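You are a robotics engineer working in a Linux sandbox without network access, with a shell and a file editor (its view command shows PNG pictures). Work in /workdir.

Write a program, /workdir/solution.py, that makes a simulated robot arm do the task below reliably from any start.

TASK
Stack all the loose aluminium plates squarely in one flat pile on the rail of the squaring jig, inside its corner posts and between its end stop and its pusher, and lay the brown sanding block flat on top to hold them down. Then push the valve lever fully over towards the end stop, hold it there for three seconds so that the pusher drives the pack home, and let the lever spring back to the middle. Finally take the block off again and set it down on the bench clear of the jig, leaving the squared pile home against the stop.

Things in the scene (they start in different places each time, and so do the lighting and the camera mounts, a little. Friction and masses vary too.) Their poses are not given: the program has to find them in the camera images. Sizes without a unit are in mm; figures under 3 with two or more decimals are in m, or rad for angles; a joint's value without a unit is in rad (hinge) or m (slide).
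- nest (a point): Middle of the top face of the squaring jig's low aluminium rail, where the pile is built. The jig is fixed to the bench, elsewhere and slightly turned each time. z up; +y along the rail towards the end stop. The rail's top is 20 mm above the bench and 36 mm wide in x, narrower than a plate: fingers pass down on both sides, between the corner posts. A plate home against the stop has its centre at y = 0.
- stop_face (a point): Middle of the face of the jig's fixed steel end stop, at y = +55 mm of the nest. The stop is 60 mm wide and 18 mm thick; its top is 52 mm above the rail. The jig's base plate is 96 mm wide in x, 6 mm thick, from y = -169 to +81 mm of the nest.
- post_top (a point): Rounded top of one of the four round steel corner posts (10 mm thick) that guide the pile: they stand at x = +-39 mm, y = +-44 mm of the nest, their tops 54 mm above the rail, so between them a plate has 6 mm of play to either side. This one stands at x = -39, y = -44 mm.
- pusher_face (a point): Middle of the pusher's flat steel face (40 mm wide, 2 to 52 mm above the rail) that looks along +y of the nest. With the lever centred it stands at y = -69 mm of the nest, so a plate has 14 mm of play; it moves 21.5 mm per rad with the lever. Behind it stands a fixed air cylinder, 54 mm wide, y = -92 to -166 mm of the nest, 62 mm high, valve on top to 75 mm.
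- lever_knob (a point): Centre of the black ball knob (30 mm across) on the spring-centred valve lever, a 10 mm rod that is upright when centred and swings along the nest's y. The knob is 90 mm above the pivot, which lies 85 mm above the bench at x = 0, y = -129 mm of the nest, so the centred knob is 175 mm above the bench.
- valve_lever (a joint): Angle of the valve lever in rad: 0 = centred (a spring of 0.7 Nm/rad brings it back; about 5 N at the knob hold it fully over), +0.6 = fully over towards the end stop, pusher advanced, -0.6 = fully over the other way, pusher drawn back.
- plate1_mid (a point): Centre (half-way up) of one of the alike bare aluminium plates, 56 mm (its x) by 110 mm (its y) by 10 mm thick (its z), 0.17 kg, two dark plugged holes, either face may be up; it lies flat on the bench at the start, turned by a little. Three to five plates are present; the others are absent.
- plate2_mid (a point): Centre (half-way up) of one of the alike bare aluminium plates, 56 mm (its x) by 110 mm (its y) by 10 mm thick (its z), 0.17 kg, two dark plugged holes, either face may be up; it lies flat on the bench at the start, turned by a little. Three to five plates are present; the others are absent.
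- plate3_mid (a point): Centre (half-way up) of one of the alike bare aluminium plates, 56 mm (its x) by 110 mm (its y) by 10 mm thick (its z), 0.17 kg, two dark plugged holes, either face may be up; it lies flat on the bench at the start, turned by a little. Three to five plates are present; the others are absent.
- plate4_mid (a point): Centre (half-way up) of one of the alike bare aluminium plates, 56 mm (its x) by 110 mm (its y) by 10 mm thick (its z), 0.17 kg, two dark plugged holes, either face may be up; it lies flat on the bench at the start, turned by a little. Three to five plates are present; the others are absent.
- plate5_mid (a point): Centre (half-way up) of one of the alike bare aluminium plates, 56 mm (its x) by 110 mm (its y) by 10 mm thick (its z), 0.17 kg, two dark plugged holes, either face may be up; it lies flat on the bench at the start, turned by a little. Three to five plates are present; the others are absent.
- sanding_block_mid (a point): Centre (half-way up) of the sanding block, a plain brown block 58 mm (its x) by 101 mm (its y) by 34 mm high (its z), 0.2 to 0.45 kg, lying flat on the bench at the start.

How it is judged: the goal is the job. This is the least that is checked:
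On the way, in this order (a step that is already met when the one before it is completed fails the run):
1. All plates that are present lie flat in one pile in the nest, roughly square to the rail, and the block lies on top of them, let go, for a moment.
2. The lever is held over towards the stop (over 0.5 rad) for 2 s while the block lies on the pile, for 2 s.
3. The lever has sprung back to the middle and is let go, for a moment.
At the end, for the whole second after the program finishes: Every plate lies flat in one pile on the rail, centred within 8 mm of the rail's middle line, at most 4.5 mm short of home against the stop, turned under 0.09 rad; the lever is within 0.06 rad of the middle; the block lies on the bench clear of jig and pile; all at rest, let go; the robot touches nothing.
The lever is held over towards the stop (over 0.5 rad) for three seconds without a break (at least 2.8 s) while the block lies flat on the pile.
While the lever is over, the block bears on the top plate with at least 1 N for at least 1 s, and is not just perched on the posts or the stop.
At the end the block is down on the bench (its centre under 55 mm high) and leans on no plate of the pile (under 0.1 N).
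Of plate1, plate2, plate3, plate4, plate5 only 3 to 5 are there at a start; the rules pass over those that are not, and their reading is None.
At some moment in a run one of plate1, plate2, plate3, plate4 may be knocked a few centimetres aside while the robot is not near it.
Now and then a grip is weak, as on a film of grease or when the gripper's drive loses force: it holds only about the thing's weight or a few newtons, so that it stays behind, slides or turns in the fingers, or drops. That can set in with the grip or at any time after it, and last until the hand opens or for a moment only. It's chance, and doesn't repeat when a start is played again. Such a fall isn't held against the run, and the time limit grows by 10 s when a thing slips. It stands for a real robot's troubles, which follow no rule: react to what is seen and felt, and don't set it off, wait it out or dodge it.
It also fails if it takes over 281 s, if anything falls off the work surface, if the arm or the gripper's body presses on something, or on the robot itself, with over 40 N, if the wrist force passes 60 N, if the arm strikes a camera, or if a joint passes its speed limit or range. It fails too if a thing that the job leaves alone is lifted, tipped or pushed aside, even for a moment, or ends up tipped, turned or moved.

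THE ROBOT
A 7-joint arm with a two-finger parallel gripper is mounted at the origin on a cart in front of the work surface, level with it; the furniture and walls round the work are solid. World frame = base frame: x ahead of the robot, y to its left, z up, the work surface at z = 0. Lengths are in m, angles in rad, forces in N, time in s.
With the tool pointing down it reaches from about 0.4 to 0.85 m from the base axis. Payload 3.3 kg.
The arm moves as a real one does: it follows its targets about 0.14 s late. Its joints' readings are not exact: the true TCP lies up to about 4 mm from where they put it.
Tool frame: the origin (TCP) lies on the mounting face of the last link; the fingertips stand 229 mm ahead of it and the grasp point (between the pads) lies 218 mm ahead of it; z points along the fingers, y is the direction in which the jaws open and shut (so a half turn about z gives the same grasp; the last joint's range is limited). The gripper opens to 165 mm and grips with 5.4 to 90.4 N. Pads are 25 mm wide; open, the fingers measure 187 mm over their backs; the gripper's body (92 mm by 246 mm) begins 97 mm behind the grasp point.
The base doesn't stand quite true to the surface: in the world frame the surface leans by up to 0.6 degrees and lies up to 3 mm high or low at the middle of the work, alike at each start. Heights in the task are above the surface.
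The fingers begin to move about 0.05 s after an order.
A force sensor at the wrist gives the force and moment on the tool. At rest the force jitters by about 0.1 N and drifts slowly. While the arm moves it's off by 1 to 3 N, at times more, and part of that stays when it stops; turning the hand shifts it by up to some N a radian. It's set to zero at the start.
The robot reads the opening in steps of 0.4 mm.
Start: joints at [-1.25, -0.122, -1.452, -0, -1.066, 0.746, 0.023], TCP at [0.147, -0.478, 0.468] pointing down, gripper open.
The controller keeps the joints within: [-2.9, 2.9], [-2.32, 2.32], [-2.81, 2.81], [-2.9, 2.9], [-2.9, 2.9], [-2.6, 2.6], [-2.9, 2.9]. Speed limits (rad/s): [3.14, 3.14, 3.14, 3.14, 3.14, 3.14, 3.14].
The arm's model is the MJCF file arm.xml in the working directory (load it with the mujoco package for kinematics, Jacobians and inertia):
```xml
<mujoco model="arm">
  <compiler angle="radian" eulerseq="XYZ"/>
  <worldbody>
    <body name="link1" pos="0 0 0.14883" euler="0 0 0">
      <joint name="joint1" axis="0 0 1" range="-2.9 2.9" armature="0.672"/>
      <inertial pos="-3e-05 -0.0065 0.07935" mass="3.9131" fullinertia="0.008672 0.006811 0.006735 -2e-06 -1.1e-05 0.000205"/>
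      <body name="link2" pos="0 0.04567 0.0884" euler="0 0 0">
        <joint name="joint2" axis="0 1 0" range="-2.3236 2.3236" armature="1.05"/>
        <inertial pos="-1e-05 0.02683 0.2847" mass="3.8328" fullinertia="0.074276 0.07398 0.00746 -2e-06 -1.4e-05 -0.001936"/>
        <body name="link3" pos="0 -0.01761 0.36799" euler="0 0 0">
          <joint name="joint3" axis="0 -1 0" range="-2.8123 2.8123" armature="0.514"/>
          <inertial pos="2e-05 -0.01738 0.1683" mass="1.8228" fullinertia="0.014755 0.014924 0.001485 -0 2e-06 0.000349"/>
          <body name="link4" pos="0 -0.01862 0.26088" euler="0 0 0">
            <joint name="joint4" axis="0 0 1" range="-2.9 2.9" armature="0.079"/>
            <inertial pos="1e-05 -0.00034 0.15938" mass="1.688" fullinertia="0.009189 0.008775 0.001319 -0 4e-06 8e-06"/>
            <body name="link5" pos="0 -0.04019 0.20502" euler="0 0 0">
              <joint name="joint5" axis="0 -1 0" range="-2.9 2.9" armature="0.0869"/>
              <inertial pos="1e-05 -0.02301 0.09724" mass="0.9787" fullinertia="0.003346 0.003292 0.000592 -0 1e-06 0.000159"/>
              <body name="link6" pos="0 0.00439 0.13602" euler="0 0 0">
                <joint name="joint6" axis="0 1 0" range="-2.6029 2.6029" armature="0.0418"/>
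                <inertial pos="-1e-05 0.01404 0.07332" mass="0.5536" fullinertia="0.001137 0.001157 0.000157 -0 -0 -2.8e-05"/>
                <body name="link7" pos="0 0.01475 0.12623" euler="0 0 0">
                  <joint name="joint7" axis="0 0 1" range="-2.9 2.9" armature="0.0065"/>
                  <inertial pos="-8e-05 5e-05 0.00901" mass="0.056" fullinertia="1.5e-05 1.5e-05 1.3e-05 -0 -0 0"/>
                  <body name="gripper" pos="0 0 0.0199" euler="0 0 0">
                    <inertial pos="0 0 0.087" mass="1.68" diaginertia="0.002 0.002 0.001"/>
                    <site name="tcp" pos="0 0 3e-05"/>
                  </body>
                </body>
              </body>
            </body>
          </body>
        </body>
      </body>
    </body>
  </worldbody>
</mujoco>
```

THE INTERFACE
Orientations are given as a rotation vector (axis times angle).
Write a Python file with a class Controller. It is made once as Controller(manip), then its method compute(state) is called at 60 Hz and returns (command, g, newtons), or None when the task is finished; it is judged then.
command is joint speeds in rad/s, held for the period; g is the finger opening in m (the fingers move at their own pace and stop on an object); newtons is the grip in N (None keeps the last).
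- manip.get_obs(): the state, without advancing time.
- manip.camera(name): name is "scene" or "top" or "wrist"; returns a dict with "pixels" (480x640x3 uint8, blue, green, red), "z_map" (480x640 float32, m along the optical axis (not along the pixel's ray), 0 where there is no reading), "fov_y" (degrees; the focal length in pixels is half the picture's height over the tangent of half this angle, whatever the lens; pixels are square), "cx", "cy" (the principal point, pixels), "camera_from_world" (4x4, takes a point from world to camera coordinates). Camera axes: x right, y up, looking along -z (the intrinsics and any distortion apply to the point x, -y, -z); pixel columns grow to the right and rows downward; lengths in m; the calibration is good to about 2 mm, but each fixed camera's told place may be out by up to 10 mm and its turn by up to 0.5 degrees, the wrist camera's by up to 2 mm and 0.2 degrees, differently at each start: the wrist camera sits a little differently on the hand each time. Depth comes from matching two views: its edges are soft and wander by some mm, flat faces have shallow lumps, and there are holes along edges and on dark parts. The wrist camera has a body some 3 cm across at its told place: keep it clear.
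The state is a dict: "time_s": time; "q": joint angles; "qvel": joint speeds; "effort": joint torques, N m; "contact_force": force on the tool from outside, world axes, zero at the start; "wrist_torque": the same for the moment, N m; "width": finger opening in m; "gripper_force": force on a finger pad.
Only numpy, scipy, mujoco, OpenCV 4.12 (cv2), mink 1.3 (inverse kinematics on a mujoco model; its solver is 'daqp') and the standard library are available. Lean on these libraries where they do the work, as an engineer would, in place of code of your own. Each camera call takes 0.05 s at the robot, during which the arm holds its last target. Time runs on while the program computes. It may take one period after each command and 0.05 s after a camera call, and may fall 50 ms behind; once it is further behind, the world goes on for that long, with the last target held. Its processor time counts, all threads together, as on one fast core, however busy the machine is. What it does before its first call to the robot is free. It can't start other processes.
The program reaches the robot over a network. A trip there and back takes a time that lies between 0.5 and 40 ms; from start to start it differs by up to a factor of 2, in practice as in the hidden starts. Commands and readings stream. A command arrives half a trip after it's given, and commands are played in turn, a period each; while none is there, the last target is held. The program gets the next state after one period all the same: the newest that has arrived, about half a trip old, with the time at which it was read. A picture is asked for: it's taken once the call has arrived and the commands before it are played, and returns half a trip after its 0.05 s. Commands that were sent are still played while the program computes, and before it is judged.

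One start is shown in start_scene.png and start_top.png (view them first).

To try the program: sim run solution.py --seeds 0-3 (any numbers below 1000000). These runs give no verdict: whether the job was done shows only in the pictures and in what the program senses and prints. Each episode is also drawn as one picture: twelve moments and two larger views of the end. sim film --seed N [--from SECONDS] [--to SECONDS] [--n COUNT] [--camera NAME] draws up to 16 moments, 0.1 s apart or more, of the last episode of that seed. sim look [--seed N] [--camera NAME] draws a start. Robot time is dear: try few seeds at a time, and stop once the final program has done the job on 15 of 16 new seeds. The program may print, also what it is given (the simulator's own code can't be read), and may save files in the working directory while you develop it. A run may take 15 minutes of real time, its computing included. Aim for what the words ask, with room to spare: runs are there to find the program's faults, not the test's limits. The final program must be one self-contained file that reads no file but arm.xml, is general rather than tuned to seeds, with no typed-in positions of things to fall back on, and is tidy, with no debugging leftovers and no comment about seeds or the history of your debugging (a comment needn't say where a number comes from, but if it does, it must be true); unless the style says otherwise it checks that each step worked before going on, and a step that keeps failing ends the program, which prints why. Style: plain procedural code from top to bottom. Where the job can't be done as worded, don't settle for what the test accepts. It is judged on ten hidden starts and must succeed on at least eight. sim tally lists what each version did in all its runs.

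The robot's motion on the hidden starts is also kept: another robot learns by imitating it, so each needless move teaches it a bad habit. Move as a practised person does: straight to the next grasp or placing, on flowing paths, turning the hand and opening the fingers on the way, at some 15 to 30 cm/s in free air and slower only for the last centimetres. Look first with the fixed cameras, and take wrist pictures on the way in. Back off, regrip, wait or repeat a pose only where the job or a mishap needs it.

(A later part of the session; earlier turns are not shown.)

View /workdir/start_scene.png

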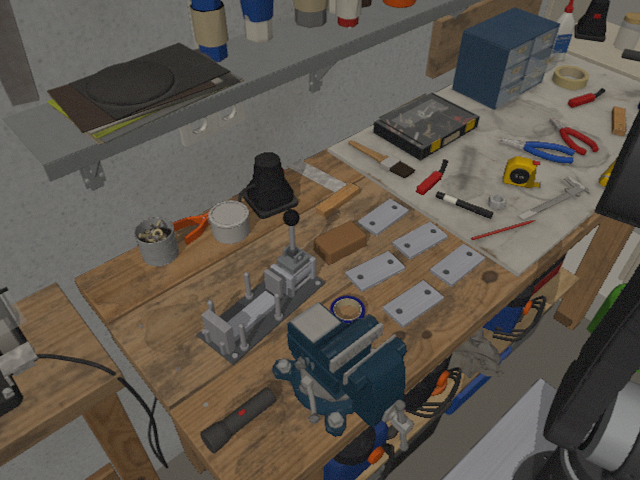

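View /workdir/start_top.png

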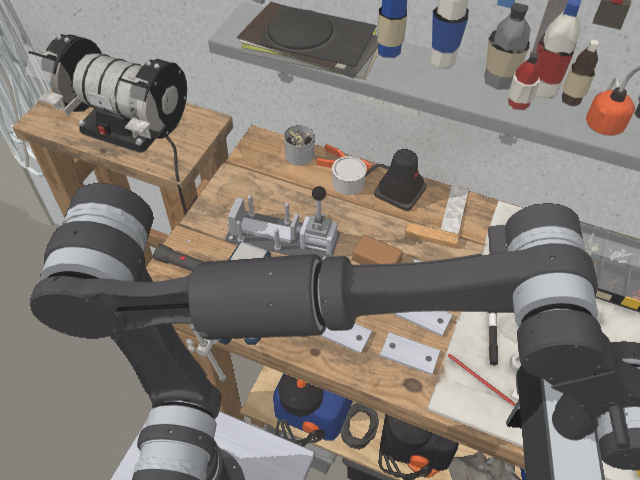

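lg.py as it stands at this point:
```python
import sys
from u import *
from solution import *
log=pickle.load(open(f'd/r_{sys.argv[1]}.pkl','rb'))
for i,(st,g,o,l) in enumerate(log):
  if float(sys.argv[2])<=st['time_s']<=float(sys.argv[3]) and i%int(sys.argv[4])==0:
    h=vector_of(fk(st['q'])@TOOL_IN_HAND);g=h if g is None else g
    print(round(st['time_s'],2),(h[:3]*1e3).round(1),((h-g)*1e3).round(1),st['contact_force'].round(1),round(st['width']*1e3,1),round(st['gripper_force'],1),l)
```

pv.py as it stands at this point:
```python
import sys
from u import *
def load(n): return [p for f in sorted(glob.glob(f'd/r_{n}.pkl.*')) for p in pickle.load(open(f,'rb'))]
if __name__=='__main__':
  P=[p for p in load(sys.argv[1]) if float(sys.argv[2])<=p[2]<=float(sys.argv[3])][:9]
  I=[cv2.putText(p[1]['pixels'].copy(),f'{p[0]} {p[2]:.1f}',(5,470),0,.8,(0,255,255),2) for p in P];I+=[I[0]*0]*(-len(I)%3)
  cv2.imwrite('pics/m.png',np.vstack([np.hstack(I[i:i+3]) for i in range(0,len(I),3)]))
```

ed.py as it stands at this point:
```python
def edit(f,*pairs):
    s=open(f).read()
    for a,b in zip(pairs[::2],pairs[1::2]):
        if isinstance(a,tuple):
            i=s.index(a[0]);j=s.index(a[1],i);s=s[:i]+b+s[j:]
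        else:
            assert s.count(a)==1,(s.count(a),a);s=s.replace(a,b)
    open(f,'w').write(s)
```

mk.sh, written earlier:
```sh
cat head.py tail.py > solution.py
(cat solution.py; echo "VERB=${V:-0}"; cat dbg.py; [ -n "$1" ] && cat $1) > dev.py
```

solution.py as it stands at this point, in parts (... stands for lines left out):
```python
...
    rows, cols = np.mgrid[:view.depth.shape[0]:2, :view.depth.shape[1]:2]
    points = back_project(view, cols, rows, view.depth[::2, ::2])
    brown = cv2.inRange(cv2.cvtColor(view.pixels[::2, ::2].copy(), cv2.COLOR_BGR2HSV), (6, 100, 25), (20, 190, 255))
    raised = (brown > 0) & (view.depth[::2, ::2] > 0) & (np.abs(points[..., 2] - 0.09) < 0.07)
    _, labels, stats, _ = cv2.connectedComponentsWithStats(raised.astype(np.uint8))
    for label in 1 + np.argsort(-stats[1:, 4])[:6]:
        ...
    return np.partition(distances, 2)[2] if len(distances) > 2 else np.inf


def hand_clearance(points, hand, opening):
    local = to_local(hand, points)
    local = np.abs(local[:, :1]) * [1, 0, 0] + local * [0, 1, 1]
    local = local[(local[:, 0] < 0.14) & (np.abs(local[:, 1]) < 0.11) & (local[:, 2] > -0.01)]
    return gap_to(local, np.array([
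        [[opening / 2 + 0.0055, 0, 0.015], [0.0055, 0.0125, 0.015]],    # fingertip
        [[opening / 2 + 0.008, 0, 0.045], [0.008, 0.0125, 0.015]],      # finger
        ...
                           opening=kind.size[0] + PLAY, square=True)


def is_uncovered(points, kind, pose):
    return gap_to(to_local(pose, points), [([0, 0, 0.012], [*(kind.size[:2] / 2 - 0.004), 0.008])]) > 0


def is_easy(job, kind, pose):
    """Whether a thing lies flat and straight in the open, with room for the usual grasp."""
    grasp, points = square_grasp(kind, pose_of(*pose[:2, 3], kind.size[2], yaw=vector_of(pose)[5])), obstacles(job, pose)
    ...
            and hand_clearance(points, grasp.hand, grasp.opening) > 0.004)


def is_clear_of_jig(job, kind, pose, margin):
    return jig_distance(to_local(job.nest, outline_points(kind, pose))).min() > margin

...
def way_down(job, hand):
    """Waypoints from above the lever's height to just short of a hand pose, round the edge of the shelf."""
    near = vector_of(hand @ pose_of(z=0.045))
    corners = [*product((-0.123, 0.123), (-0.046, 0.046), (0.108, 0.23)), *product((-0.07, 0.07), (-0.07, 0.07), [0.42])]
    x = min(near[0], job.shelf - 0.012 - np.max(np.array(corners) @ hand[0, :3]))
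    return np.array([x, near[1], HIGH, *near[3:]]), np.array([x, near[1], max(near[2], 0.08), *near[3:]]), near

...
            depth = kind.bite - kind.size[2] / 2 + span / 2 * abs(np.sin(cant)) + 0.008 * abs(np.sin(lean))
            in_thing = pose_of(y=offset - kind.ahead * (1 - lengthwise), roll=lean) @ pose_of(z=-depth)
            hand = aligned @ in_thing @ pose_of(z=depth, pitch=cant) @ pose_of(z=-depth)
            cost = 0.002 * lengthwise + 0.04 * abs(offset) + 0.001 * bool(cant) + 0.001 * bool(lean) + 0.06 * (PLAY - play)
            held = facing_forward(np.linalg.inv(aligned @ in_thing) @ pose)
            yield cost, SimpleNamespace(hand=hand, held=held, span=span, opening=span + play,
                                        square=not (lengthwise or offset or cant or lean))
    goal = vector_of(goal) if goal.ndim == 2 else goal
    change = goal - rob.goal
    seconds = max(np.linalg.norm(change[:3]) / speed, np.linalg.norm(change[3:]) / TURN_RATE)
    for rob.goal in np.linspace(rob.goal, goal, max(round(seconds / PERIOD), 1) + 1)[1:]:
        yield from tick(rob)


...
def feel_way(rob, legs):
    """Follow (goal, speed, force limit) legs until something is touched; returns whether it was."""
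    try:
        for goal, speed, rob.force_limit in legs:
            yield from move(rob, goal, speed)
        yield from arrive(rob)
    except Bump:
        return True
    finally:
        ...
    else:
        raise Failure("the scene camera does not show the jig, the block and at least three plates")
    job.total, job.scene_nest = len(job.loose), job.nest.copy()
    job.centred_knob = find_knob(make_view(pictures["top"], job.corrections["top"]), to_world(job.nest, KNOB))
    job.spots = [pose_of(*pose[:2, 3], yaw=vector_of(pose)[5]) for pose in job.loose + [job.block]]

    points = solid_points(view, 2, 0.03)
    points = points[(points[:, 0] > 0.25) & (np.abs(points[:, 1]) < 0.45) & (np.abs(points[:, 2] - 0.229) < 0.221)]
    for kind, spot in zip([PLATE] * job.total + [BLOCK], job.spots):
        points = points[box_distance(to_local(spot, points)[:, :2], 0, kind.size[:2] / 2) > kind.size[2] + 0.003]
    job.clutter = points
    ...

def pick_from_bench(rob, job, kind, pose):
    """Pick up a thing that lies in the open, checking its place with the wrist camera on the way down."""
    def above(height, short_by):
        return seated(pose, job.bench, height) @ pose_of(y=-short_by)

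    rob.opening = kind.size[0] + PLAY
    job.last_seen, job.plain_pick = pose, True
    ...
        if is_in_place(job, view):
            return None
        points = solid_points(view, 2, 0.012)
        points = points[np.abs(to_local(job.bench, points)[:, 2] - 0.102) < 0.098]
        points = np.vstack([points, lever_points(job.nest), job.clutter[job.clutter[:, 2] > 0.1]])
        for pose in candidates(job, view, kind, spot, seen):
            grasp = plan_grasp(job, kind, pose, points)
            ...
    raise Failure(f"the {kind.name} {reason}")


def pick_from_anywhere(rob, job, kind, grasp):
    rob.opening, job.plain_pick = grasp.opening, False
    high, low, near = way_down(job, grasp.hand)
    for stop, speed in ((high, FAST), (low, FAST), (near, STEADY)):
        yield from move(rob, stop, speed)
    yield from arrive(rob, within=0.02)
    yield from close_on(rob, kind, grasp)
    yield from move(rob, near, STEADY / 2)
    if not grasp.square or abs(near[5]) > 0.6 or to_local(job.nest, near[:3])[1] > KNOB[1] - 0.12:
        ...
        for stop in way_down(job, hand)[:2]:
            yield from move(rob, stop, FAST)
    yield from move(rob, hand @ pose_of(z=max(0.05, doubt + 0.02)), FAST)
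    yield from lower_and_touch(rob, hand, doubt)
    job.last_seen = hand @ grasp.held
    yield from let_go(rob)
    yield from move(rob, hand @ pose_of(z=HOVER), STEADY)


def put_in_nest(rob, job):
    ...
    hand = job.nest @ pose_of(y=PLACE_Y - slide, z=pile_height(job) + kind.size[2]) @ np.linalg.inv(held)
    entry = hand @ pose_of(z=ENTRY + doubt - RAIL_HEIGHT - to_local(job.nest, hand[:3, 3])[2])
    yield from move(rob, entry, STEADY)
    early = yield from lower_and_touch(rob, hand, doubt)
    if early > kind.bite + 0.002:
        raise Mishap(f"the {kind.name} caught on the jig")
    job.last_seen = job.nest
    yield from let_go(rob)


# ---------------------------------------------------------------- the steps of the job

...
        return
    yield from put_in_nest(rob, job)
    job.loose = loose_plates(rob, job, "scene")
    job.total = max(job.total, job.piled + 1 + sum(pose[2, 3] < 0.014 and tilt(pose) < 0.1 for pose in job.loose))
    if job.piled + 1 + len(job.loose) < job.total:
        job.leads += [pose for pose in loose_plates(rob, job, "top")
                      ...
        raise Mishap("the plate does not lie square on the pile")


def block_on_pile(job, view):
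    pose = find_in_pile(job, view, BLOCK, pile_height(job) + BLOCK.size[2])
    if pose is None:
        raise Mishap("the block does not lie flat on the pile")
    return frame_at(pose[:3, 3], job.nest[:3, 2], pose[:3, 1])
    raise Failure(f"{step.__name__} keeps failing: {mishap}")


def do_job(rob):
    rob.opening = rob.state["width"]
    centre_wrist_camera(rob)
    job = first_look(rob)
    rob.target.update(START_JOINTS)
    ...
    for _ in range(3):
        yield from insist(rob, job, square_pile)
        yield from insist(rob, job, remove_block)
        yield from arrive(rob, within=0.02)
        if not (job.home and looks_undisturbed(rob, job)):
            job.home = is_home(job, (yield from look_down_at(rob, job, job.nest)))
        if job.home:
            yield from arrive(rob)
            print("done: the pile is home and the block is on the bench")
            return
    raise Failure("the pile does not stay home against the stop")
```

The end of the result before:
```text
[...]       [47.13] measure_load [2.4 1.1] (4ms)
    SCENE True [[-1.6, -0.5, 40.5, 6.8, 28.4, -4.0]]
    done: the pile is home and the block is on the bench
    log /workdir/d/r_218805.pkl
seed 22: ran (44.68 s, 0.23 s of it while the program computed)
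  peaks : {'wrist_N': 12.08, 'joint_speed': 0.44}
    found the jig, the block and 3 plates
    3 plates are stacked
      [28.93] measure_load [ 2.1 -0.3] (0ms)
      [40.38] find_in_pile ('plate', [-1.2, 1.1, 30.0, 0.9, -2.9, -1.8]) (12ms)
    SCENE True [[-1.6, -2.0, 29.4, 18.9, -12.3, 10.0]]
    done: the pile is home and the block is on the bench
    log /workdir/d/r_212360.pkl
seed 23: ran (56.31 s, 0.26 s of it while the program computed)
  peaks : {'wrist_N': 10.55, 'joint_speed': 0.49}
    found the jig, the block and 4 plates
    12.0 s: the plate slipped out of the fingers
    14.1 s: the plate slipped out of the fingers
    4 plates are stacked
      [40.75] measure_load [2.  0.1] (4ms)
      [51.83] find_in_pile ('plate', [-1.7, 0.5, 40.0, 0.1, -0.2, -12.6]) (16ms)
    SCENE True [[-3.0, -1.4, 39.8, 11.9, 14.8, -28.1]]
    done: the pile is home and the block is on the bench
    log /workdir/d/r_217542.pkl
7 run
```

```bash
cd /workdir; for n in 175024 185914 217542; do python lg.py $n 11.3 12.1 6; echo; done; python lg.py 217542 13.3 14.2 6; cat > t5.py <<'E'
from pv import *
from solution import *
import solution as S
P=load(185914)
for p in P:
  if p[0]=='scene':
    v=make_view(p[1],levelling(make_view(P[2][1],np.eye(4))));print(round(p[2],1),[(vector_of(q)*1e3).round(0).tolist() for q in find_plates(v)])
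E
python t5.py
```

```text
11.32 [ 505.6 -115.7    2.8] [ 0.9  0.8  0.5 -0.2 -1.7  0.6] [ 0.4 -2.6  0.1] 71.8 0.0 False
11.43 [ 505.5 -115.9    2.7] [ 0.8  0.5  0.4 -0.2 -1.6 -0. ] [ 0.1 -2.7 -0.2] 63.1 0.0 False
11.53 [ 505.5 -116.     2.7] [ 0.8  0.5  0.4 -0.2 -1.6 -0.7] [ 0.1 -2.5 -0. ] 55.6 30.0 False
11.62 [ 505.5 -116.1    2.7] [  0.6   0.4 -13.5  -0.1  -1.6  -0.8] [ 0.2 -2.3 -0. ] 55.6 30.0 True
11.72 [ 505.4 -116.3    2.7] [  0.3   0.3 -27.3  -0.3  -1.6  -0.6] [ 0.5 -2.8 -0.2] 55.9 6.8 True
11.82 [ 503.9 -116.     3.2] [ -1.5   0.6 -40.6   0.4   2.2  -0.7] [ 0.8 -2.8 -2.4] 55.9 6.0 True
11.93 [ 502.8 -115.9   10.4] [ -2.8   3.3 -25.5   1.    5.2  -0.9] [ 0.5 -1.7 -1.2] 41.6 0.0 False
12.03 [ 504.  -116.2   23.5] [ -3.2  10.8 -40.7   0.4   3.2  -1.7] [-0.1 -3.2  1. ] 45.4 0.0 False

11.31 [ 507.3 -116.7    7. ] [ 0.5  1.4  4.7  0.1 -0.2  3. ] [ 2.4 -1.8 -0.1] 71.8 0.0 False
11.41 [ 507.2 -116.8    4.1] [ 0.4  1.3  1.9  0.1 -0.   2.2] [ 1.8 -1.9 -0.3] 71.8 0.0 False
11.51 [ 507.1 -117.2    2.9] [ 0.3  1.   0.7  0.1 -0.1  1.3] [ 2.2 -1.9 -0.1] 71.8 0.0 False
11.61 [ 507.2 -117.5    2.6] [ 0.4  0.7  0.4  0.1 -0.4  0.5] [ 2.2 -1.8  0.3] 63.1 0.0 False
11.71 [ 507.  -117.6    2.6] [ 0.2  0.6  0.4  0.1 -0.1 -0.1] [ 2.2 -1.9  0.4] 55.6 30.0 False
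11.81 [ 507.  -117.6    2.6] [ -0.    0.6 -13.4   0.1  -0.1  -0.1] [ 2.1 -2.   0.1] 55.6 30.0 True
11.91 [ 507.  -117.7    2.6] [ -0.3   0.6 -27.3   0.1  -0.2  -3.3] [ 2.5 -1.7 -0. ] 55.9 5.9 True
12.01 [ 506.4 -117.6    3.1] [ -1.2   0.7 -40.6   0.4   1.3  -2.9] [ 2.7 -1.8 -1.9] 55.9 5.3 True

11.37 [ 407.  -119.2    5.1] [ 0.7  1.1  1.3 -0.1 -0.4  1.7] [-6.3 -0.6 -0.2] 71.8 0.0 False
11.47 [ 406.9 -119.4    4.3] [ 0.6  0.8  0.5 -0.1 -0.4  0.8] [-6.1 -0.7 -0.2] 71.1 0.0 False
11.57 [ 406.7 -119.6    4.1] [ 0.4  0.6  0.4  0.  -0.1 -0.1] [-6.2 -0.3  0.2] 55.6 30.0 False
11.67 [ 406.7 -119.7    4.1] [ 0.3  0.5 -6.6  0.  -0.1 -0.2] [-6.2 -0.5  0.3] 55.6 30.0 True
11.77 [ 406.7 -119.8    4.1] [ -0.    0.4 -20.4  -0.   -0.1  -2. ] [-6.  -1.1  0.6] 55.9 10.4 True
11.87 [ 406.7 -119.9    4.1] [ -0.3   0.4 -34.2  -0.   -0.2  -3.9] [-5.9 -0.6  0.2] 55.9 6.5 True
11.97 [ 404.9 -119.5    7.7] [ -2.3   0.8 -44.6   1.1   4.1  -2.8] [-1.7 -1.  -0.8] 53.7 5.3 True
12.07 [ 405.4 -119.7   18.6] [ -1.9   7.  -33.8   0.9   3.6  17.4] [-6.3 -0.2 -0.8] 39.7 0.0 False

13.32 [ 403.1 -119.3    7.5] [ 1.3  1.   3.7 -0.9 -2.   3.1] [-6.5 -0.8  0.1] 71.8 0.0 False
13.42 [ 402.6 -119.3    5.2] [ 0.9  0.9  1.4 -0.6 -1.   2.1] [-6.4 -1.  -0.3] 71.8 0.0 False
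13.52 [ 402.4 -119.6    4.4] [ 0.7  0.6  0.6 -0.5 -0.7  1.2] [-6.4 -1.3 -0.1] 71.1 0.0 False
13.62 [ 402.3 -119.8    4.2] [ 0.5  0.4  0.4 -0.4 -0.4  0.3] [-6.3 -0.5 -0.5] 55.6 30.0 False
13.72 [ 402.3 -119.9    4.2] [ 0.4  0.4 -6.5 -0.4 -0.4  0.1] [-6.4 -0.7 -0.3] 55.6 30.0 True
13.82 [ 402.2 -120.     4.2] [  0.1   0.2 -20.4  -0.4  -0.4  -1.9] [-6.1 -0.9 -0.1] 55.9 10.1 True
13.92 [ 402.2 -120.1    4.2] [ -0.2   0.2 -34.2  -0.4  -0.5  -4.1] [-5.9 -1.  -0.3] 55.9 6.1 True
14.02 [ 400.3 -119.6    7.7] [ -2.3   0.7 -44.6   0.8   4.   -3. ] [-3.7 -0.4 -0.3] 54.1 8.9 True
14.12 [ 400.5 -119.7   18.6] [ -5.1   6.6 -33.    0.9   4.6  18.6] [-7.  -0.3 -1. ] 36.3 0.0 False
0.0 [[516.0, -122.0, 10.0, 17.0, 43.0, -146.0], [516.0, -256.0, 10.0, 14.0, -44.0, 37.0], [412.0, -128.0, 11.0, -1.0, 30.0, 18.0], [416.0, -261.0, 9.0, -7.0, -48.0, 63.0]]
8.0 [[411.0, -128.0, 11.0, 11.0, 5.0, 22.0], [515.0, -122.0, 10.0, 8.0, 37.0, -153.0], [515.0, -255.0, 10.0, 16.0, -46.0, 41.0]]
17.3 [[412.0, -128.0, 10.0, 20.0, 22.0, 30.0], [516.0, -256.0, 10.0, 16.0, -48.0, 37.0]]
24.5 [[516.0, -256.0, 10.0, 38.0, -93.0, 52.0]]
25.8 [[515.0, -255.0, 9.0, 28.0, -65.0, 48.0], [592.0, 168.0, 50.0, 21.0, 58.0, -137.0]]
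34.8 []
55.0 [[594.0, 175.0, 60.0, 28.0, 30.0, -126.0]]
```

```bash
cd /workdir; rm d/r_*; python - <<'E'
from ed import edit
edit('tail.py',
('def is_easy','def is_clear_of_jig'),'''def lies_flat(kind, pose):
    """Whether a thing lies flat on the bench, as far as the scene camera can tell."""
    return abs(pose[2, 3] - kind.size[2]) < 0.004 and tilt(pose) < 0.2


def is_easy(job, kind, pose):
    """Whether a thing lies flat and straight in the open, with room for the usual grasp."""
    yaw = vector_of(pose)[5]
    if not lies_flat(kind, pose) or abs(yaw) > 0.6 or min(distance(pose, spot) for spot in job.spots) > 0.06:
        return False
    flat = pose_of(*pose[:2, 3], kind.size[2], yaw=yaw)
    grasp, points = square_grasp(kind, flat), obstacles(job, pose)
    return is_uncovered(points, kind, flat) and hand_clearance(points, grasp.hand, grasp.opening) > 0.004


''',
'sum(pose[2, 3] < 0.014 and tilt(pose) < 0.1 for pose in job.loose)','sum(lies_flat(PLATE, pose) for pose in job.loose)',
'''    yield from lower_and_touch(rob, hand, doubt)
    job.last_seen = hand @ grasp.held
    yield from let_go(rob)
    yield from move(rob, hand @ pose_of(z=HOVER), STEADY)
''','''    early = yield from lower_and_touch(rob, hand, doubt)
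    job.last_seen = hand @ grasp.held
    yield from let_go(rob)
    yield from move(rob, hand @ pose_of(z=HOVER), STEADY)
    if early > 0.008:
        raise Mishap(f"the {kind.name} touched down early and may not lie flat")
''',
'''        yield from arrive(rob, within=0.02)
        if not (job.home''','''        yield from arrive(rob)
        if not (job.home''',
'''            yield from arrive(rob)
            print("done''','''            print("done''',
'''    for rob.goal in np.linspace(rob.goal, goal, max(round(seconds / PERIOD), 1) + 1)[1:]:
''','''    for point in np.linspace(rob.goal, goal, max(round(seconds / PERIOD), 1) + 1)[1:]:
        rob.goal = point
''',
'''        for goal, speed, rob.force_limit in legs:
''','''        for goal, speed, force_limit in legs:
            rob.force_limit = force_limit
''',
'''    corners = [*product((-0.123, 0.123), (-0.046, 0.046), (0.108, 0.23)), *product((-0.07, 0.07), (-0.07, 0.07), [0.42])]
''','''    corners = [*product((-0.123, 0.123), (-0.046, 0.046), (0.108, 0.23)),      # of the gripper's body
               *product((-0.07, 0.07), (-0.07, 0.07), [0.42])]                  # of the wrist
''',
'''            cost = 0.002 * lengthwise + 0.04 * abs(offset) + 0.001 * bool(cant) + 0.001 * bool(lean) + 0.06 * (PLAY - play)
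''','''            cost = 0.002 * lengthwise + 0.04 * abs(offset) + 0.001 * (bool(cant) + bool(lean)) + 0.06 * (PLAY - play)
''',
'''    job.centred_knob = find_knob(make_view(pictures["top"], job.corrections["top"]), to_world(job.nest, KNOB))
''','''    job.centred_knob = find_knob(make_view(pictures["top"], job.corrections["top"]), to_world(job.nest, KNOB))
''',
'''    points = points[(points[:, 0] > 0.25) & (np.abs(points[:, 1]) < 0.45) & (np.abs(points[:, 2] - 0.229) < 0.221)]
''','''    x, y, z = points.T
    points = points[(x > 0.25) & (np.abs(y) < 0.45) & (z > 0.008) & (z < 0.45)]
''',
'''        points = points[np.abs(to_local(job.bench, points)[:, 2] - 0.102) < 0.098]
        points = np.vstack([points, lever''','''        heights = to_local(job.bench, points)[:, 2]
        points = points[(heights > 0.004) & (heights < 0.2)]
        points = np.vstack([points, lever''',
'''def hand_clearance(points, hand, opening):
    local = to_local(hand, points)
    local = np.abs(local[:, :1]) * [1, 0, 0] + local * [0, 1, 1]
''','''def hand_clearance(points, hand, opening):
    """Distance of the points from the hand, which is the same to the left and right."""
    local = to_local(hand, points)
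    local[:, 0] = np.abs(local[:, 0])
''',
'''def is_uncovered(points, kind, pose):
''','''def is_uncovered(points, kind, pose):
    """Whether none of the points lie on top of a thing."""
''',
'''def pick_from_anywhere(rob, job, kind, grasp):
''','''def pick_from_anywhere(rob, job, kind, grasp):
    """Come down from high up to a planned grasp, grip, and lift out as far as the surroundings need."""
''',
'''    def above(height, short_by):
        return seated(pose, job.bench, height) @ pose_of(y=-short_by)
''','''    def above(height, back):
        """Over the thing, set back so that its end shows past the bracket that blocks the camera's view."""
        return seated(pose, job.bench, height) @ pose_of(y=-back)
''',
'''def block_on_pile(job, view):
''','''def block_on_pile(job, view):
    """Pose of the block, which must lie flat on the pile."""
''',
'''def do_job(rob):
''','''def do_job(rob):
    """The whole job. The squaring is done again if the pile is not found home afterwards."""
''')
edit('head.py','''    raised = (brown > 0) & (view.depth[::2, ::2] > 0) & (np.abs(points[..., 2] - 0.09) < 0.07)''','''    raised = (brown > 0) & (view.depth[::2, ::2] > 0) & (points[..., 2] > 0.02) & (points[..., 2] < 0.16)''')
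E
sh mk.sh; awk 'length>120{print FILENAME": "FNR}' solution.py; python -m pyflakes solution.py 2>&1 | head; wc -l solution.py; sed -n '1,560p' solution.py
```

```text
1265 solution.py
"""Stack the plates in the squaring jig, square them with the valve lever, put the block away.

The job is written as generators that yield one arm command per control period; do_job() is the top.

Poses are 4x4 matrices in the robot's frame. A plate's or the block's pose is the middle of its upper
face (x across, y along, z up). The hand's pose is the point between the fingertips, with x across
the jaws, y towards the wrist camera and z up the fingers, so a grasp has the axes of what it holds.
"""
from collections import deque
from itertools import combinations, product
from types import SimpleNamespace

import cv2
import mink
import mujoco
import numpy as np
from scipy.optimize import least_squares
from scipy.spatial.transform import Rotation

cv2.setNumThreads(1)

# "face" is the outline of the upper face as the cameras see it and "bite" how far the fingertips reach
# below it. A thing is held "ahead" of the fingers by enough for its end to show to the wrist camera.
PLATE = SimpleNamespace(name="plate", size=np.array([0.056, 0.110, 0.010]), face=np.array([0.056, 0.110]),
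                        grey=True, bite=0.007, ahead=0.002)
BLOCK = SimpleNamespace(name="block", size=np.array([0.058, 0.101, 0.034]), face=np.array([0.054, 0.099]),
                        grey=False, bite=0.025, ahead=0.005)
HOLE_SIZE, HOLE_PITCH = 0.012, 0.076
UP = np.array([0.0, 0.0, 1.0])

# The jig in the nest's frame; boxes are (centre, half sizes).
RAIL_HEIGHT = 0.020
KNOB, KNOB_RADIUS = np.array([0.0, -0.129, 0.155]), 0.015
LEVER_LENGTH, LEVER_OVER = 0.090, 0.6
POST, POST_RADIUS = np.array([0.039, 0.044, 0.049]), 0.005
JIG_BOXES = np.array([
    [[0, -0.044, -0.017], [0.048, 0.125, 0.003]],   # base plate
    [[0, -0.007, -0.007], [0.018, 0.062, 0.007]],   # rail
    [[0, 0.064, 0.019], [0.030, 0.009, 0.033]],     # end stop
    [[0, -0.074, 0.027], [0.020, 0.005, 0.025]],    # pusher
    [[0, -0.129, 0.014], [0.027, 0.037, 0.028]],    # cylinder
])
PLACE_Y = -0.007        # half-way between the pusher and the stop

PERIOD = 1 / 60
START_JOINTS = np.array([-1.25, -0.122, -1.452, 0.0, -1.066, 0.746, 0.023])     # the servos' first target
TOOL_IN_HAND = np.array([[0, -1, 0, 0], [-1, 0, 0, 0], [0, 0, -1, 0.229], [0, 0, 0, 1.0]])
SMOOTHING = np.hanning(26)[1:-1] / np.hanning(26).sum()     # rounds the corners of every path
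FAST, STEADY, SLOW, CREEP, TURN_RATE = 0.28, 0.14, 0.04, 0.011, 1.9
GRIP, PLAY = 30.0, 0.016        # newtons; how much wider than a thing the jaws open
BUMP, TOUCH = 15.0, 3.5         # sudden change in the wrist force, in free air and when feeling the way

# Heights of the fingertips above the bench.
HOVER = 0.065           # over the things on the bench
ENTRY = 0.096           # a load clears the posts, and the gripper's body passes under the shelf
CARRY = 0.135           # a load clears the vice
HIGH = 0.215            # over the lever
BYPASS = 0.078          # how far to the side the hand passes the lever
LEAN = 0.25             # leaning back by this keeps the gripper's body off the shelf at the lever
TRIES = 6


class Mishap(Exception):
    """A step did not work out and may be tried again."""


class Bump(Mishap):
    """The wrist felt a sudden force."""


class Slip(Mishap):
    """The load has left the fingers."""

    def __init__(self, kind):
        super().__init__(f"the {kind.name} slipped out of the fingers")
        self.kind = kind


class Failure(Exception):
    """The job cannot be finished."""


# ---------------------------------------------------------------- geometry

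def pose_of(x=0.0, y=0.0, z=0.0, roll=0.0, pitch=0.0, yaw=0.0):
    pose = np.eye(4)
    pose[:3, :3] = Rotation.from_euler("XYZ", [roll, pitch, yaw]).as_matrix()
    pose[:3, 3] = x, y, z
    return pose


def vector_of(pose):
    """The inverse of pose_of, with the yaw wrapped round the middle of the last joint's range."""
    roll, pitch, yaw = Rotation.from_matrix(pose[:3, :3]).as_euler("XYZ")
    return np.array([*pose[:3, 3], roll, pitch, (yaw + 1.5 * np.pi) % (2 * np.pi) - 1.5 * np.pi])


def to_world(pose, points):
    return points @ pose[:3, :3].T + pose[:3, 3]


def to_local(pose, points):
    return (points - pose[:3, 3]) @ pose[:3, :3]


def frame_at(origin, normal, along):
    """The pose at origin with z on the normal and y as near to `along` as it can be."""
    across = np.cross(along, normal)
    across /= np.linalg.norm(across)
    pose = np.eye(4)
    pose[:3] = np.column_stack([across, np.cross(normal, across), normal, origin])
    return pose


def facing_forward(pose):
    """The same outline, given a half turn if that brings its y axis nearer the robot's."""
    return pose if pose[1, 1] >= 0 else pose @ pose_of(yaw=np.pi)


def seated(pose, bench, height):
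    """The pose laid parallel to the bench, at a height above it."""
    origin = pose[:3, 3] + UP * (height - to_local(bench, pose[:3, 3])[2])
    return frame_at(origin, bench[:3, 2], pose[:3, 1])


def distance(a, b):
    """Horizontal distance between two poses."""
    return np.linalg.norm(a[:2, 3] - b[:2, 3])


def tilt(pose, normal=UP):
    return np.arccos(np.clip(pose[:3, 2] @ normal, -1, 1))


def box_distance(points, centre, half):
    """Signed distance of points from a box, in two or three dimensions."""
    d = np.abs(points - centre) - half
    return np.linalg.norm(np.maximum(d, 0), axis=-1) + np.minimum(d.max(axis=-1), 0)


def jig_distance(points):
    """Signed distance from the jig (less its lever) of points in the nest's frame."""
    to_post = np.abs(points) - POST
    to_post[:, 2] = np.maximum(points[:, 2] - POST[2], 0)
    posts = np.linalg.norm(to_post, axis=1) - POST_RADIUS
    return np.min([posts] + [box_distance(points, *box) for box in JIG_BOXES], axis=0)


def fit_plane(points, pose, bands, stiffness=0.0):
    """Move a pose's xy plane onto the points in ever narrower bands; stiffness resists tilting."""
    local = to_local(pose, points)
    middle = local[:, :2].mean(axis=0)
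    basis = np.column_stack([local[:, :2] - middle, np.ones(len(local))])
    plane = np.array([0, 0, np.median(local[:, 2])])
    for band in bands:
        near = np.abs(basis @ plane - local[:, 2]) < band
        a, b = basis[near], local[near, 2]
        plane = np.linalg.solve(a.T @ a + np.diag([stiffness * len(a)] * 2 + [0]) + 1e-9 * np.eye(3), a.T @ b)
    normal = pose[:3, :3] @ np.array([-plane[0], -plane[1], 1])
    origin = to_world(pose, np.array([0, 0, plane[2] - plane[:2] @ middle]))
    return frame_at(origin, normal / np.linalg.norm(normal), pose[:3, 1])


# ---------------------------------------------------------------- pictures

def make_view(picture, correction):
    """A picture with its camera's pose, moved by the correction (a pose in the robot's frame)."""
    return SimpleNamespace(
        pixels=picture["pixels"], depth=picture["z_map"], centre=np.array([picture["cx"], picture["cy"]]),
        focal=picture["z_map"].shape[0] / 2 / np.tan(np.radians(picture["fov_y"]) / 2),
        pose=correction @ np.linalg.inv(picture["camera_from_world"]))


def back_project(view, cols, rows, depth):
    x, y = (cols - view.centre[0]) / view.focal, (rows - view.centre[1]) / view.focal
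    return to_world(view.pose, np.stack([x * depth, -y * depth, -depth], axis=-1))


def is_grey(colours):
    blue, green, red = np.moveaxis(colours, -1, 0)
    brightest = np.maximum(np.maximum(blue, green), red)
    return brightest - np.minimum(np.minimum(blue, green), red) < 0.28 * brightest


def cloud(view, step):
    """Points and colours of every step-th pixel that has a depth."""
    rows, cols = step * np.array(np.nonzero(view.depth[::step, ::step]))
    return back_project(view, cols, rows, view.depth[rows, cols]), view.pixels[rows, cols]


def solid_points(view, step, max_jump):
    """The view's points, less the false ones that trail from the edges of things."""
    depth = np.where(view.depth > 0, view.depth, cv2.medianBlur(view.depth, 5))
    sharp = cv2.morphologyEx(depth, cv2.MORPH_GRADIENT, np.ones((3, 3), np.uint8)) < max_jump
    return cloud(SimpleNamespace(**{**vars(view), "depth": depth * sharp}), step)[0]


def sight(view, points):
    """What the camera sees towards the points: positions, colours, and where it has a reading."""
    local = to_local(view.pose, points)
    pixel = np.rint(view.centre + view.focal * local[..., :2] / local[..., 2:] * [-1, 1]).astype(int)
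    inside = np.clip(pixel, 0, np.array(view.depth.shape[::-1]) - 1)
    cols, rows = inside[..., 0], inside[..., 1]
    depth = view.depth[rows, cols]
    seen = to_world(view.pose, local * (depth / -local[..., 2])[..., None])
    return seen, view.pixels[rows, cols], (depth > 0) & (pixel == inside).all(axis=-1)


def grid(half, step):
    """A grid of points in the plane z = 0, centred on the origin."""
    nx, ny = np.rint(np.asarray(half[:2]) / step).astype(int)
    x, y = np.meshgrid(np.arange(-nx, nx + 1) * step, np.arange(-ny, ny + 1) * step)
    return np.stack([x, y, np.zeros_like(x)], axis=-1)


def in_reach(points):
    return (points[..., 0] > 0.25) & (np.hypot(points[..., 0], points[..., 1]) < 0.85)


def find_bench(view):
    """The plane of the wooden bench top, as a pose."""
    points, colours = cloud(view, 6)
    points = points[~is_grey(colours) & in_reach(points) & (np.abs(points[:, 2]) < 0.025)]
    return fit_plane(points, pose_of(*points.mean(axis=0)), (0.010, 0.006, 0.004, 0.003))


def levelling(view):
    """The correction that turns a fixed camera about itself and lifts it so the bench is at z = 0."""
    bench = find_bench(view)
    correction = np.eye(4)
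    correction[:3, :3] = Rotation.align_vectors(UP, bench[:3, 2])[0].as_matrix()
    correction[:3, 3] = view.pose[:3, 3] - to_world(correction, view.pose[:3, 3])
    correction[2, 3] -= to_world(correction, bench[:3, 3])[2]
    return correction


# ---------------------------------------------------------------- finding things

def find_holes(view):
    """Positions of the dark spots of a plugged hole's size on grey metal."""
    shade = cv2.cvtColor(view.pixels, cv2.COLOR_BGR2GRAY)
    width = 2 * int(HOLE_SIZE * view.focal / view.pose[2, 3] * 0.7) + 1
    around = cv2.morphologyEx(cv2.blur(shade, (3, 3)), cv2.MORPH_CLOSE, np.ones((width, width), np.uint8))
    _, _, stats, centres = cv2.connectedComponentsWithStats((shade < 0.72 * around).astype(np.uint8))
    holes = []
    for (left, top, w, h, area), centre in zip(stats[1:], centres[1:]):
        if area < 5 or max(w, h) > width + 2 or area < 0.5 * w * h:
            continue
        patch = np.s_[max(top - 1, 0):top + h + 1, max(left - 1, 0):left + w + 1]
        depths = view.depth[patch][view.depth[patch] > 0]
        if len(depths) and is_grey(view.pixels[patch]).mean() > 0.7:
            depth = np.median(depths)
            hole = back_project(view, *centre, depth)
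            if 0.6 < max(w, h) * depth / view.focal / HOLE_SIZE < 1.5 and in_reach(hole) and -0.01 < hole[2] < 0.2:
                holes.append(hole)
    return holes


def find_plates(view):
    """Poses of the plates that show both their holes."""
    face = grid(PLATE.size / 2 - 0.005, 0.003).reshape(-1, 3)
    plates = []
    for (a, b), roll in product(combinations(find_holes(view), 2), (0, 0.9, -0.9)):
        if abs(np.linalg.norm(a - b) - HOLE_PITCH) > 0.008 or abs(a[2] - b[2]) > 0.06:
            continue
        along = (a - b) / np.linalg.norm(a - b)
        up = UP - along[2] * along
        pose = frame_at((a + b) / 2, up / np.linalg.norm(up), along) @ pose_of(pitch=roll)
        for _ in range(2):
            seen, colours, valid = sight(view, to_world(pose, face))
            metal = valid & is_grey(colours) & (np.linalg.norm(seen - pose[:3, 3], axis=1) < 0.08)
            if metal.mean() < 0.5:
                break
            pose = fit_plane(seen[metal], pose, (0.02, 0.008, 0.004))
        else:
            share = np.sum(metal & (np.abs(to_local(pose, seen)[:, 2]) < 0.005)) / valid.sum()
            to_camera = view.pose[:3, 3] - pose[:3, 3]
            if share > 0.85 and tilt(pose, to_camera / np.linalg.norm(to_camera)) < 1.15:
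                plates.append((share - 0.05 * abs(roll), pose))
    distinct = []
    for _, pose in sorted(plates, key=lambda plate: -plate[0]):
        if all(distance(pose, other) > 0.045 for other in distinct):
            distinct.append(facing_forward(pose))
    return distinct


def find_block(view):
    """Pose of the brown block, or None. If it lies on its side, its "upper" face looks sideways."""
    rows, cols = np.mgrid[:view.depth.shape[0]:2, :view.depth.shape[1]:2]
    points = back_project(view, cols, rows, view.depth[::2, ::2])
    brown = cv2.inRange(cv2.cvtColor(view.pixels[::2, ::2].copy(), cv2.COLOR_BGR2HSV), (6, 100, 25), (20, 190, 255))
    raised = (brown > 0) & (view.depth[::2, ::2] > 0) & (points[..., 2] > 0.02) & (points[..., 2] < 0.16)
    _, labels, stats, _ = cv2.connectedComponentsWithStats(raised.astype(np.uint8))
    for label in 1 + np.argsort(-stats[1:, 4])[:6]:
        lump = points[labels == label]
        if len(lump) < 40 or not in_reach(lump).all():
            continue
        upper = lump[lump[:, 2] > np.percentile(lump[:, 2], 35)]
        pose = fit_plane(upper, pose_of(*upper.mean(axis=0)), (0.02, 0.008, 0.004, 0.003, 0.003))
        local = to_local(pose, lump)
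        face = local[np.abs(local[:, 2]) < 0.004, :2].astype(np.float32)
        (x, y), (w, h), degrees = cv2.minAreaRect(face)
        if 0.025 < min(w, h) < 0.075 and 0.075 < max(w, h) < 0.120:
            pose = facing_forward(pose @ pose_of(x, y, yaw=np.radians(degrees + (90 if w > h else 0))))
            on_side = pose_of(x=-BLOCK.size[2] / 2, z=-BLOCK.size[0] / 2, pitch=-np.pi / 2)
            return pose @ on_side if min(w, h) < 0.042 and pose[2, 3] > 0.048 else pose
    return None


def fit_face(view, kind, guess, reach, turn=0.12):
    """Fit the outline of a thing's upper face within `reach` of a guess; None if it is not there.

    Parts that something nearer hides count neither way, so the end that shows past the hand is enough.
    """
    half, step, rim = kind.face / 2, 0.001, 0.006
    seen, colours, valid = sight(view, to_world(guess, grid(half + reach / 2, 2 * step)))
    face = valid & (is_grey(colours) == kind.grey) & (np.abs(to_local(guess, seen)[..., 2]) < 0.009)
    if face.sum() < 30:
        return None
    plane = fit_plane(seen[face], guess, (0.006, 0.003, 0.002), stiffness=1e-4)
    cells = grid(half + rim + reach + turn * half[::-1], step)
    seen, colours, valid = sight(view, to_world(plane, cells))
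    height = (seen - plane[:3, 3]) @ plane[:3, 2]
    marks = np.where((is_grey(colours) == kind.grey) & (height > -0.0035), 1, -1) * (valid & (height < 0.004))

    def outline(points, x, y, yaw):
        c, s = np.cos(yaw), np.sin(yaw)
        return box_distance((points - [x, y]) @ np.array([[c, -s], [s, c]]), 0, half)

    coarse = marks[::2, ::2].astype(np.float32)
    stamp = grid(half + rim + turn * half[::-1], 2 * step)[..., :2]
    trials = []
    for yaw in np.linspace(-turn, turn, 2 * round(turn / 0.06) + 1):
        d = outline(stamp, 0, 0, yaw)
        template = (np.where(d < 0, 1, -1) * np.where(np.abs(d) < rim, 1, 0.2 * (d < 0))).astype(np.float32)
        _, score, _, (col, row) = cv2.minMaxLoc(cv2.matchTemplate(coarse, template, cv2.TM_CCORR))
        trials.append((score, *(cells[2 * row, 2 * col, :2] - stamp[0, 0]), yaw))
    start = np.array(max(trials)[1:])
    edge = (np.abs(outline(cells[..., :2], *start)) < rim) & (marks != 0)
    points, sides = cells[edge][:, :2], marks[edge]
    if len(points) < 500:
        return None
    x, y, yaw = least_squares(lambda p: sides + np.tanh(outline(points, *p) / 0.0012), start,
                              x_scale=[1, 1, 20], xtol=1e-2, ftol=1e-3, max_nfev=8).x
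    inner = outline(points, x, y, yaw) < 0
    flank = np.abs((points - [x, y]) @ [np.cos(yaw), np.sin(yaw)]) > half[0]
    if inner.sum() < 250 or flank.sum() < 20 or (sides[inner] > 0).mean() < 0.68:
        return None
    if (sides[~inner] < 0).mean() < 0.5 or (sides[flank] < 0).mean() < 0.35:
        return None
    return plane @ pose_of(x, y, yaw=yaw)


def fit_jig(points, guess, scales):
    """Slide and turn the jig's model onto the points; returns the nest's pose and the share that fits."""
    for scale in scales:
        local = to_local(guess, points)
        local = local[(jig_distance(local) < 4 * scale) & (local[:, 2] > -RAIL_HEIGHT + 0.003)]
        local = local[::len(local) // 1200 + 1]
        fit = least_squares(lambda p: jig_distance(to_local(pose_of(*p[:2], yaw=p[2]), local)), np.zeros(3),
                            loss="cauchy", f_scale=scale, x_scale=[1, 1, 10], ftol=1e-3, max_nfev=8)
        guess = guess @ pose_of(*fit.x[:2], yaw=fit.x[2])
    return guess, np.mean(np.abs(fit.fun) < 2 * scales[-1])


def find_knob(view, around):
    """Middle of what the camera sees of the lever's knob near a point, or None."""
    points, _ = cloud(view, 2)
    for _ in range(2):
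        near = points[box_distance(points, around, [0.045, 0.045, 0.02]) < 0]
        if len(near) < 6:
            return None
        around = np.array([*np.median(near[:, :2], axis=0), around[2]])
    return around


def find_jig(view):
    """Rough pose of the nest: swing the model round whatever stands as high as the knob. Or None."""
    points, _ = cloud(view, 1)
    points = points[in_reach(points)]
    high = points[np.abs(points[:, 2] - RAIL_HEIGHT - KNOB[2]) < 0.012]
    low = points[(points[:, 2] > 0.012) & (points[:, 2] < 0.08)][::6]
    best, best_count = None, 100
    while len(high):
        together = np.linalg.norm(high - high[0], axis=1) < 0.04
        knob, high = high[together].mean(axis=0), high[~together]
        near = low[np.linalg.norm(low[:, :2] - knob[:2], axis=1) < 0.22]
        for yaw in np.arange(-0.6, 0.61, 0.06):
            pose = pose_of(*knob[:2], RAIL_HEIGHT, yaw=yaw) @ pose_of(y=-KNOB[1])
            count = np.sum(np.abs(jig_distance(to_local(pose, near))) < 0.006)
            if count > best_count:
                best, best_count = pose, count
    return None if best is None else fit_jig(points[::2], best, (0.005, 0.002))[0]


def find_in_pile(job, view, kind, height):
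    """Pose of a thing that lies flat and square in the nest with its upper face at a height, or None."""
    pose = fit_face(view, kind, job.nest @ pose_of(y=PLACE_Y, z=height), reach=0.012)
    if pose is None:
        return None
    x, y, z, roll, pitch, yaw = vector_of(np.linalg.inv(job.nest) @ pose)
    square = abs(x) < 0.009 and abs(y - PLACE_Y) < 0.014 and abs(yaw) < 0.16
    return pose if square and abs(z - height) < 0.004 and np.hypot(roll, pitch) < 0.05 else None


def pile_height(job):
    return job.piled * PLATE.size[2]


def is_pile_bare(job, view):
    """Whether nothing lies on or across the top of the pile."""
    top = job.nest @ pose_of(y=PLACE_Y, z=pile_height(job))
    seen, _, valid = sight(view, to_world(top, grid(PLATE.face / 2 - 0.004, 0.003).reshape(-1, 3)))
    above = box_distance(to_local(top, seen), [0, 0, 0.025], [0.03, 0.054, 0.02]) < 0
    return np.mean(valid & above) < 0.08


def measure_load(rob, view, kind, held):
    """How far the end of the thing held at `held` has sagged and slid, or None if it does not show."""
    top = view.hand @ held
    strip = grid([0.018, 0.014], 0.0005).reshape(-1, 3) + [0, kind.size[1] / 2, 0]
    seen, _, valid = sight(view, to_world(top, strip))
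    local = to_local(top, seen[valid])
    local = local[np.abs(local[:, 2]) < 0.03]
    if len(local) < 150:
        return None
    level = np.percentile(local[:, 2], 70)
    end = np.percentile(local[np.abs(local[:, 2] - level) < 0.003, 1], 98)
    return -level, end - kind.face[1] / 2


# ---------------------------------------------------------------- choosing grasps and free places

def outline_points(kind, pose):
    """Points over a thing's upper face."""
    return to_world(pose, grid(kind.size / 2, 0.004).reshape(-1, 3))


def lever_points(nest):
    rod = np.linspace(KNOB - [0, 0, LEVER_LENGTH], KNOB, 20)
    ball = KNOB + KNOB_RADIUS * np.vstack([np.eye(3), -np.eye(3)])
    return to_world(nest, np.repeat(np.vstack([rod, ball]), 3, axis=0))


def obstacles(job, but=None):
    """Points on everything known to be in the way, leaving out the thing at the pose `but`."""
    things = [(PLATE, pose) for pose in job.loose] + [(BLOCK, job.block)]
    return np.vstack([job.clutter, lever_points(job.nest)]
                     + [outline_points(kind, pose) for kind, pose in things if pose is not but])


def gap_to(points, boxes):
    """Distance from boxes to the points, passing over the two nearest points as noise."""
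    distances = np.min([box_distance(points, *box) for box in boxes], axis=0)
    return np.partition(distances, 2)[2] if len(distances) > 2 else np.inf


def hand_clearance(points, hand, opening):
    """Distance of the points from the hand, which is the same to the left and right."""
    local = to_local(hand, points)
    local[:, 0] = np.abs(local[:, 0])
    local = local[(local[:, 0] < 0.14) & (np.abs(local[:, 1]) < 0.11) & (local[:, 2] > -0.01)]
    return gap_to(local, np.array([
        [[opening / 2 + 0.0055, 0, 0.015], [0.0055, 0.0125, 0.015]],    # fingertip
        [[opening / 2 + 0.008, 0, 0.045], [0.008, 0.0125, 0.015]],      # finger
        [[opening / 2 + 0.013, 0, 0.085], [0.013, 0.015, 0.025]],       # root of the finger
        [[opening / 2 + 0.015, 0, 0.12], [0.03, 0.025, 0.012]],         # carriage
        [[0, 0, 0.178], [0.123, 0.035, 0.052]],                         # body
        [[0, 0.06, 0.18], [0.02, 0.03, 0.06]],                          # camera
        [[0, 0, 0.34], [0.06, 0.06, 0.11]],                             # wrist
    ]))


def square_grasp(kind, pose):
    """The usual grasp: across the middle. `held` is the thing's pose in the hand."""
    held = pose_of(y=kind.ahead, z=kind.bite)
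    return SimpleNamespace(hand=pose @ np.linalg.inv(held), held=held, span=kind.size[0],
                           opening=kind.size[0] + PLAY, square=True)


def is_uncovered(points, kind, pose):
    """Whether none of the points lie on top of a thing."""
    return gap_to(to_local(pose, points), [([0, 0, 0.012], [*(kind.size[:2] / 2 - 0.004), 0.008])]) > 0


def lies_flat(kind, pose):
    """Whether a thing lies flat on the bench, as far as the scene camera can tell."""
    return abs(pose[2, 3] - kind.size[2]) < 0.004 and tilt(pose) < 0.2


def is_easy(job, kind, pose):
    """Whether a thing lies flat and straight in the open, with room for the usual grasp."""
    yaw = vector_of(pose)[5]
    if not lies_flat(kind, pose) or abs(yaw) > 0.6 or min(distance(pose, spot) for spot in job.spots) > 0.06:
        return False
    flat = pose_of(*pose[:2, 3], kind.size[2], yaw=yaw)
    grasp, points = square_grasp(kind, flat), obstacles(job, pose)
    return is_uncovered(points, kind, flat) and hand_clearance(points, grasp.hand, grasp.opening) > 0.004


def is_clear_of_jig(job, kind, pose, margin):
    return jig_distance(to_local(job.nest, outline_points(kind, pose))).min() > margin


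def within_turn(pose, yaw):
    """The pose turned by yaw, or by a half turn more if that keeps the last joint inside its range."""
    turned = pose @ pose_of(yaw=yaw)
    heading = np.arctan2(turned[1, 0], turned[0, 0]) if abs(turned[2, 0]) < 0.8 else -1.0
    return turned if abs(heading + 1.0) <= np.pi / 2 else turned @ pose_of(yaw=np.pi)


def way_down(job, hand):
    """Waypoints from above the lever's height to just short of a hand pose, round the edge of the shelf."""
    near = vector_of(hand @ pose_of(z=0.045))
    corners = [*product((-0.123, 0.123), (-0.046, 0.046), (0.108, 0.23)),      # of the gripper's body
               *product((-0.07, 0.07), (-0.07, 0.07), [0.42])]                  # of the wrist
    x = min(near[0], job.shelf - 0.012 - np.max(np.array(corners) @ hand[0, :3]))
    return np.array([x, near[1], HIGH, *near[3:]]), np.array([x, near[1], max(near[2], 0.08), *near[3:]]), near


def is_way_clear(job, points, hand, opening):
    """Whether the way down to a hand pose clears the points, with the wrist well out from the arm's base."""
    high, low, near = way_down(job, hand)
    way = np.vstack([np.linspace(high, low, 5), np.linspace(low, near, 4)])
    return (np.linalg.norm(to_world(hand, 0.375 * UP)[:2]) > 0.28
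            and all(hand_clearance(points, pose_of(*stop), opening) > 0 for stop in way))


def grasp_options(kind, pose):
    """Ways to take a thing as (cost, grasp), from the usual one to those along it, off its middle or leaning."""
    middle = pose @ pose_of(z=-kind.size[2] / 2)
    for lengthwise, offsets in ((0, (0, 0.012, -0.012, 0.025, -0.025, 0.04, -0.04)), (1, (0, 0.012, -0.012))):
        aligned, span = within_turn(middle, lengthwise * np.pi / 2), kind.size[lengthwise]
        slope = np.arcsin(aligned[2, 0])
        upright = np.arctan2(-aligned[2, 1], aligned[2, 2])
        cants = (0.0, slope) if 0.05 < abs(slope) < 0.4 else (0.0,)
        leans = [0.0] + [upright + lean for lean in (0, 0.25, -0.25) if abs(upright + lean) > 0.05]
        for offset, cant, lean, play in product(offsets, cants, leans, (PLAY, PLAY / 2)):
            depth = kind.bite - kind.size[2] / 2 + span / 2 * abs(np.sin(cant)) + 0.008 * abs(np.sin(lean))
            in_thing = pose_of(y=offset - kind.ahead * (1 - lengthwise), roll=lean) @ pose_of(z=-depth)
            hand = aligned @ in_thing @ pose_of(z=depth, pitch=cant) @ pose_of(z=-depth)
            cost = 0.002 * lengthwise + 0.04 * abs(offset) + 0.001 * (bool(cant) + bool(lean)) + 0.06 * (PLAY - play)
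            held = facing_forward(np.linalg.inv(aligned @ in_thing) @ pose)
            yield cost, SimpleNamespace(hand=hand, held=held, span=span, opening=span + play,
                                        square=not (lengthwise or offset or cant or lean))


def plan_grasp(job, kind, pose, points):
    """The cheapest grasp that clears the bench and the points, on the way down as well; or None."""
    points = points[box_distance(to_local(pose, points), -UP * kind.size[2] / 2, kind.size / 2) > 0.003]
    points = points[np.linalg.norm(points[:, :2] - pose[:2, 3], axis=1) < 0.17 + 0.6 * points[:, 2]]
    if tilt(pose) < 0.7 and not is_uncovered(points, kind, pose):
        return None
    best, best_score, ample = None, -np.inf, 0.004
    for cost, grasp in sorted(grasp_options(kind, pose), key=lambda option: option[0]):
        tips = np.array(list(product((-1, 1), (-1, 1), [0]))) * [grasp.opening / 2 + 0.011, 0.0125, 0]
        lift = max(0.0, 0.002 - to_local(job.bench, to_world(grasp.hand, tips))[:, 2].min())
        if ample - cost <= best_score or lift > kind.bite - 0.003 or tilt(grasp.hand) > 0.7:
            continue
        grasp.hand, grasp.held = grasp.hand @ pose_of(z=lift), pose_of(z=-lift) @ grasp.held
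```

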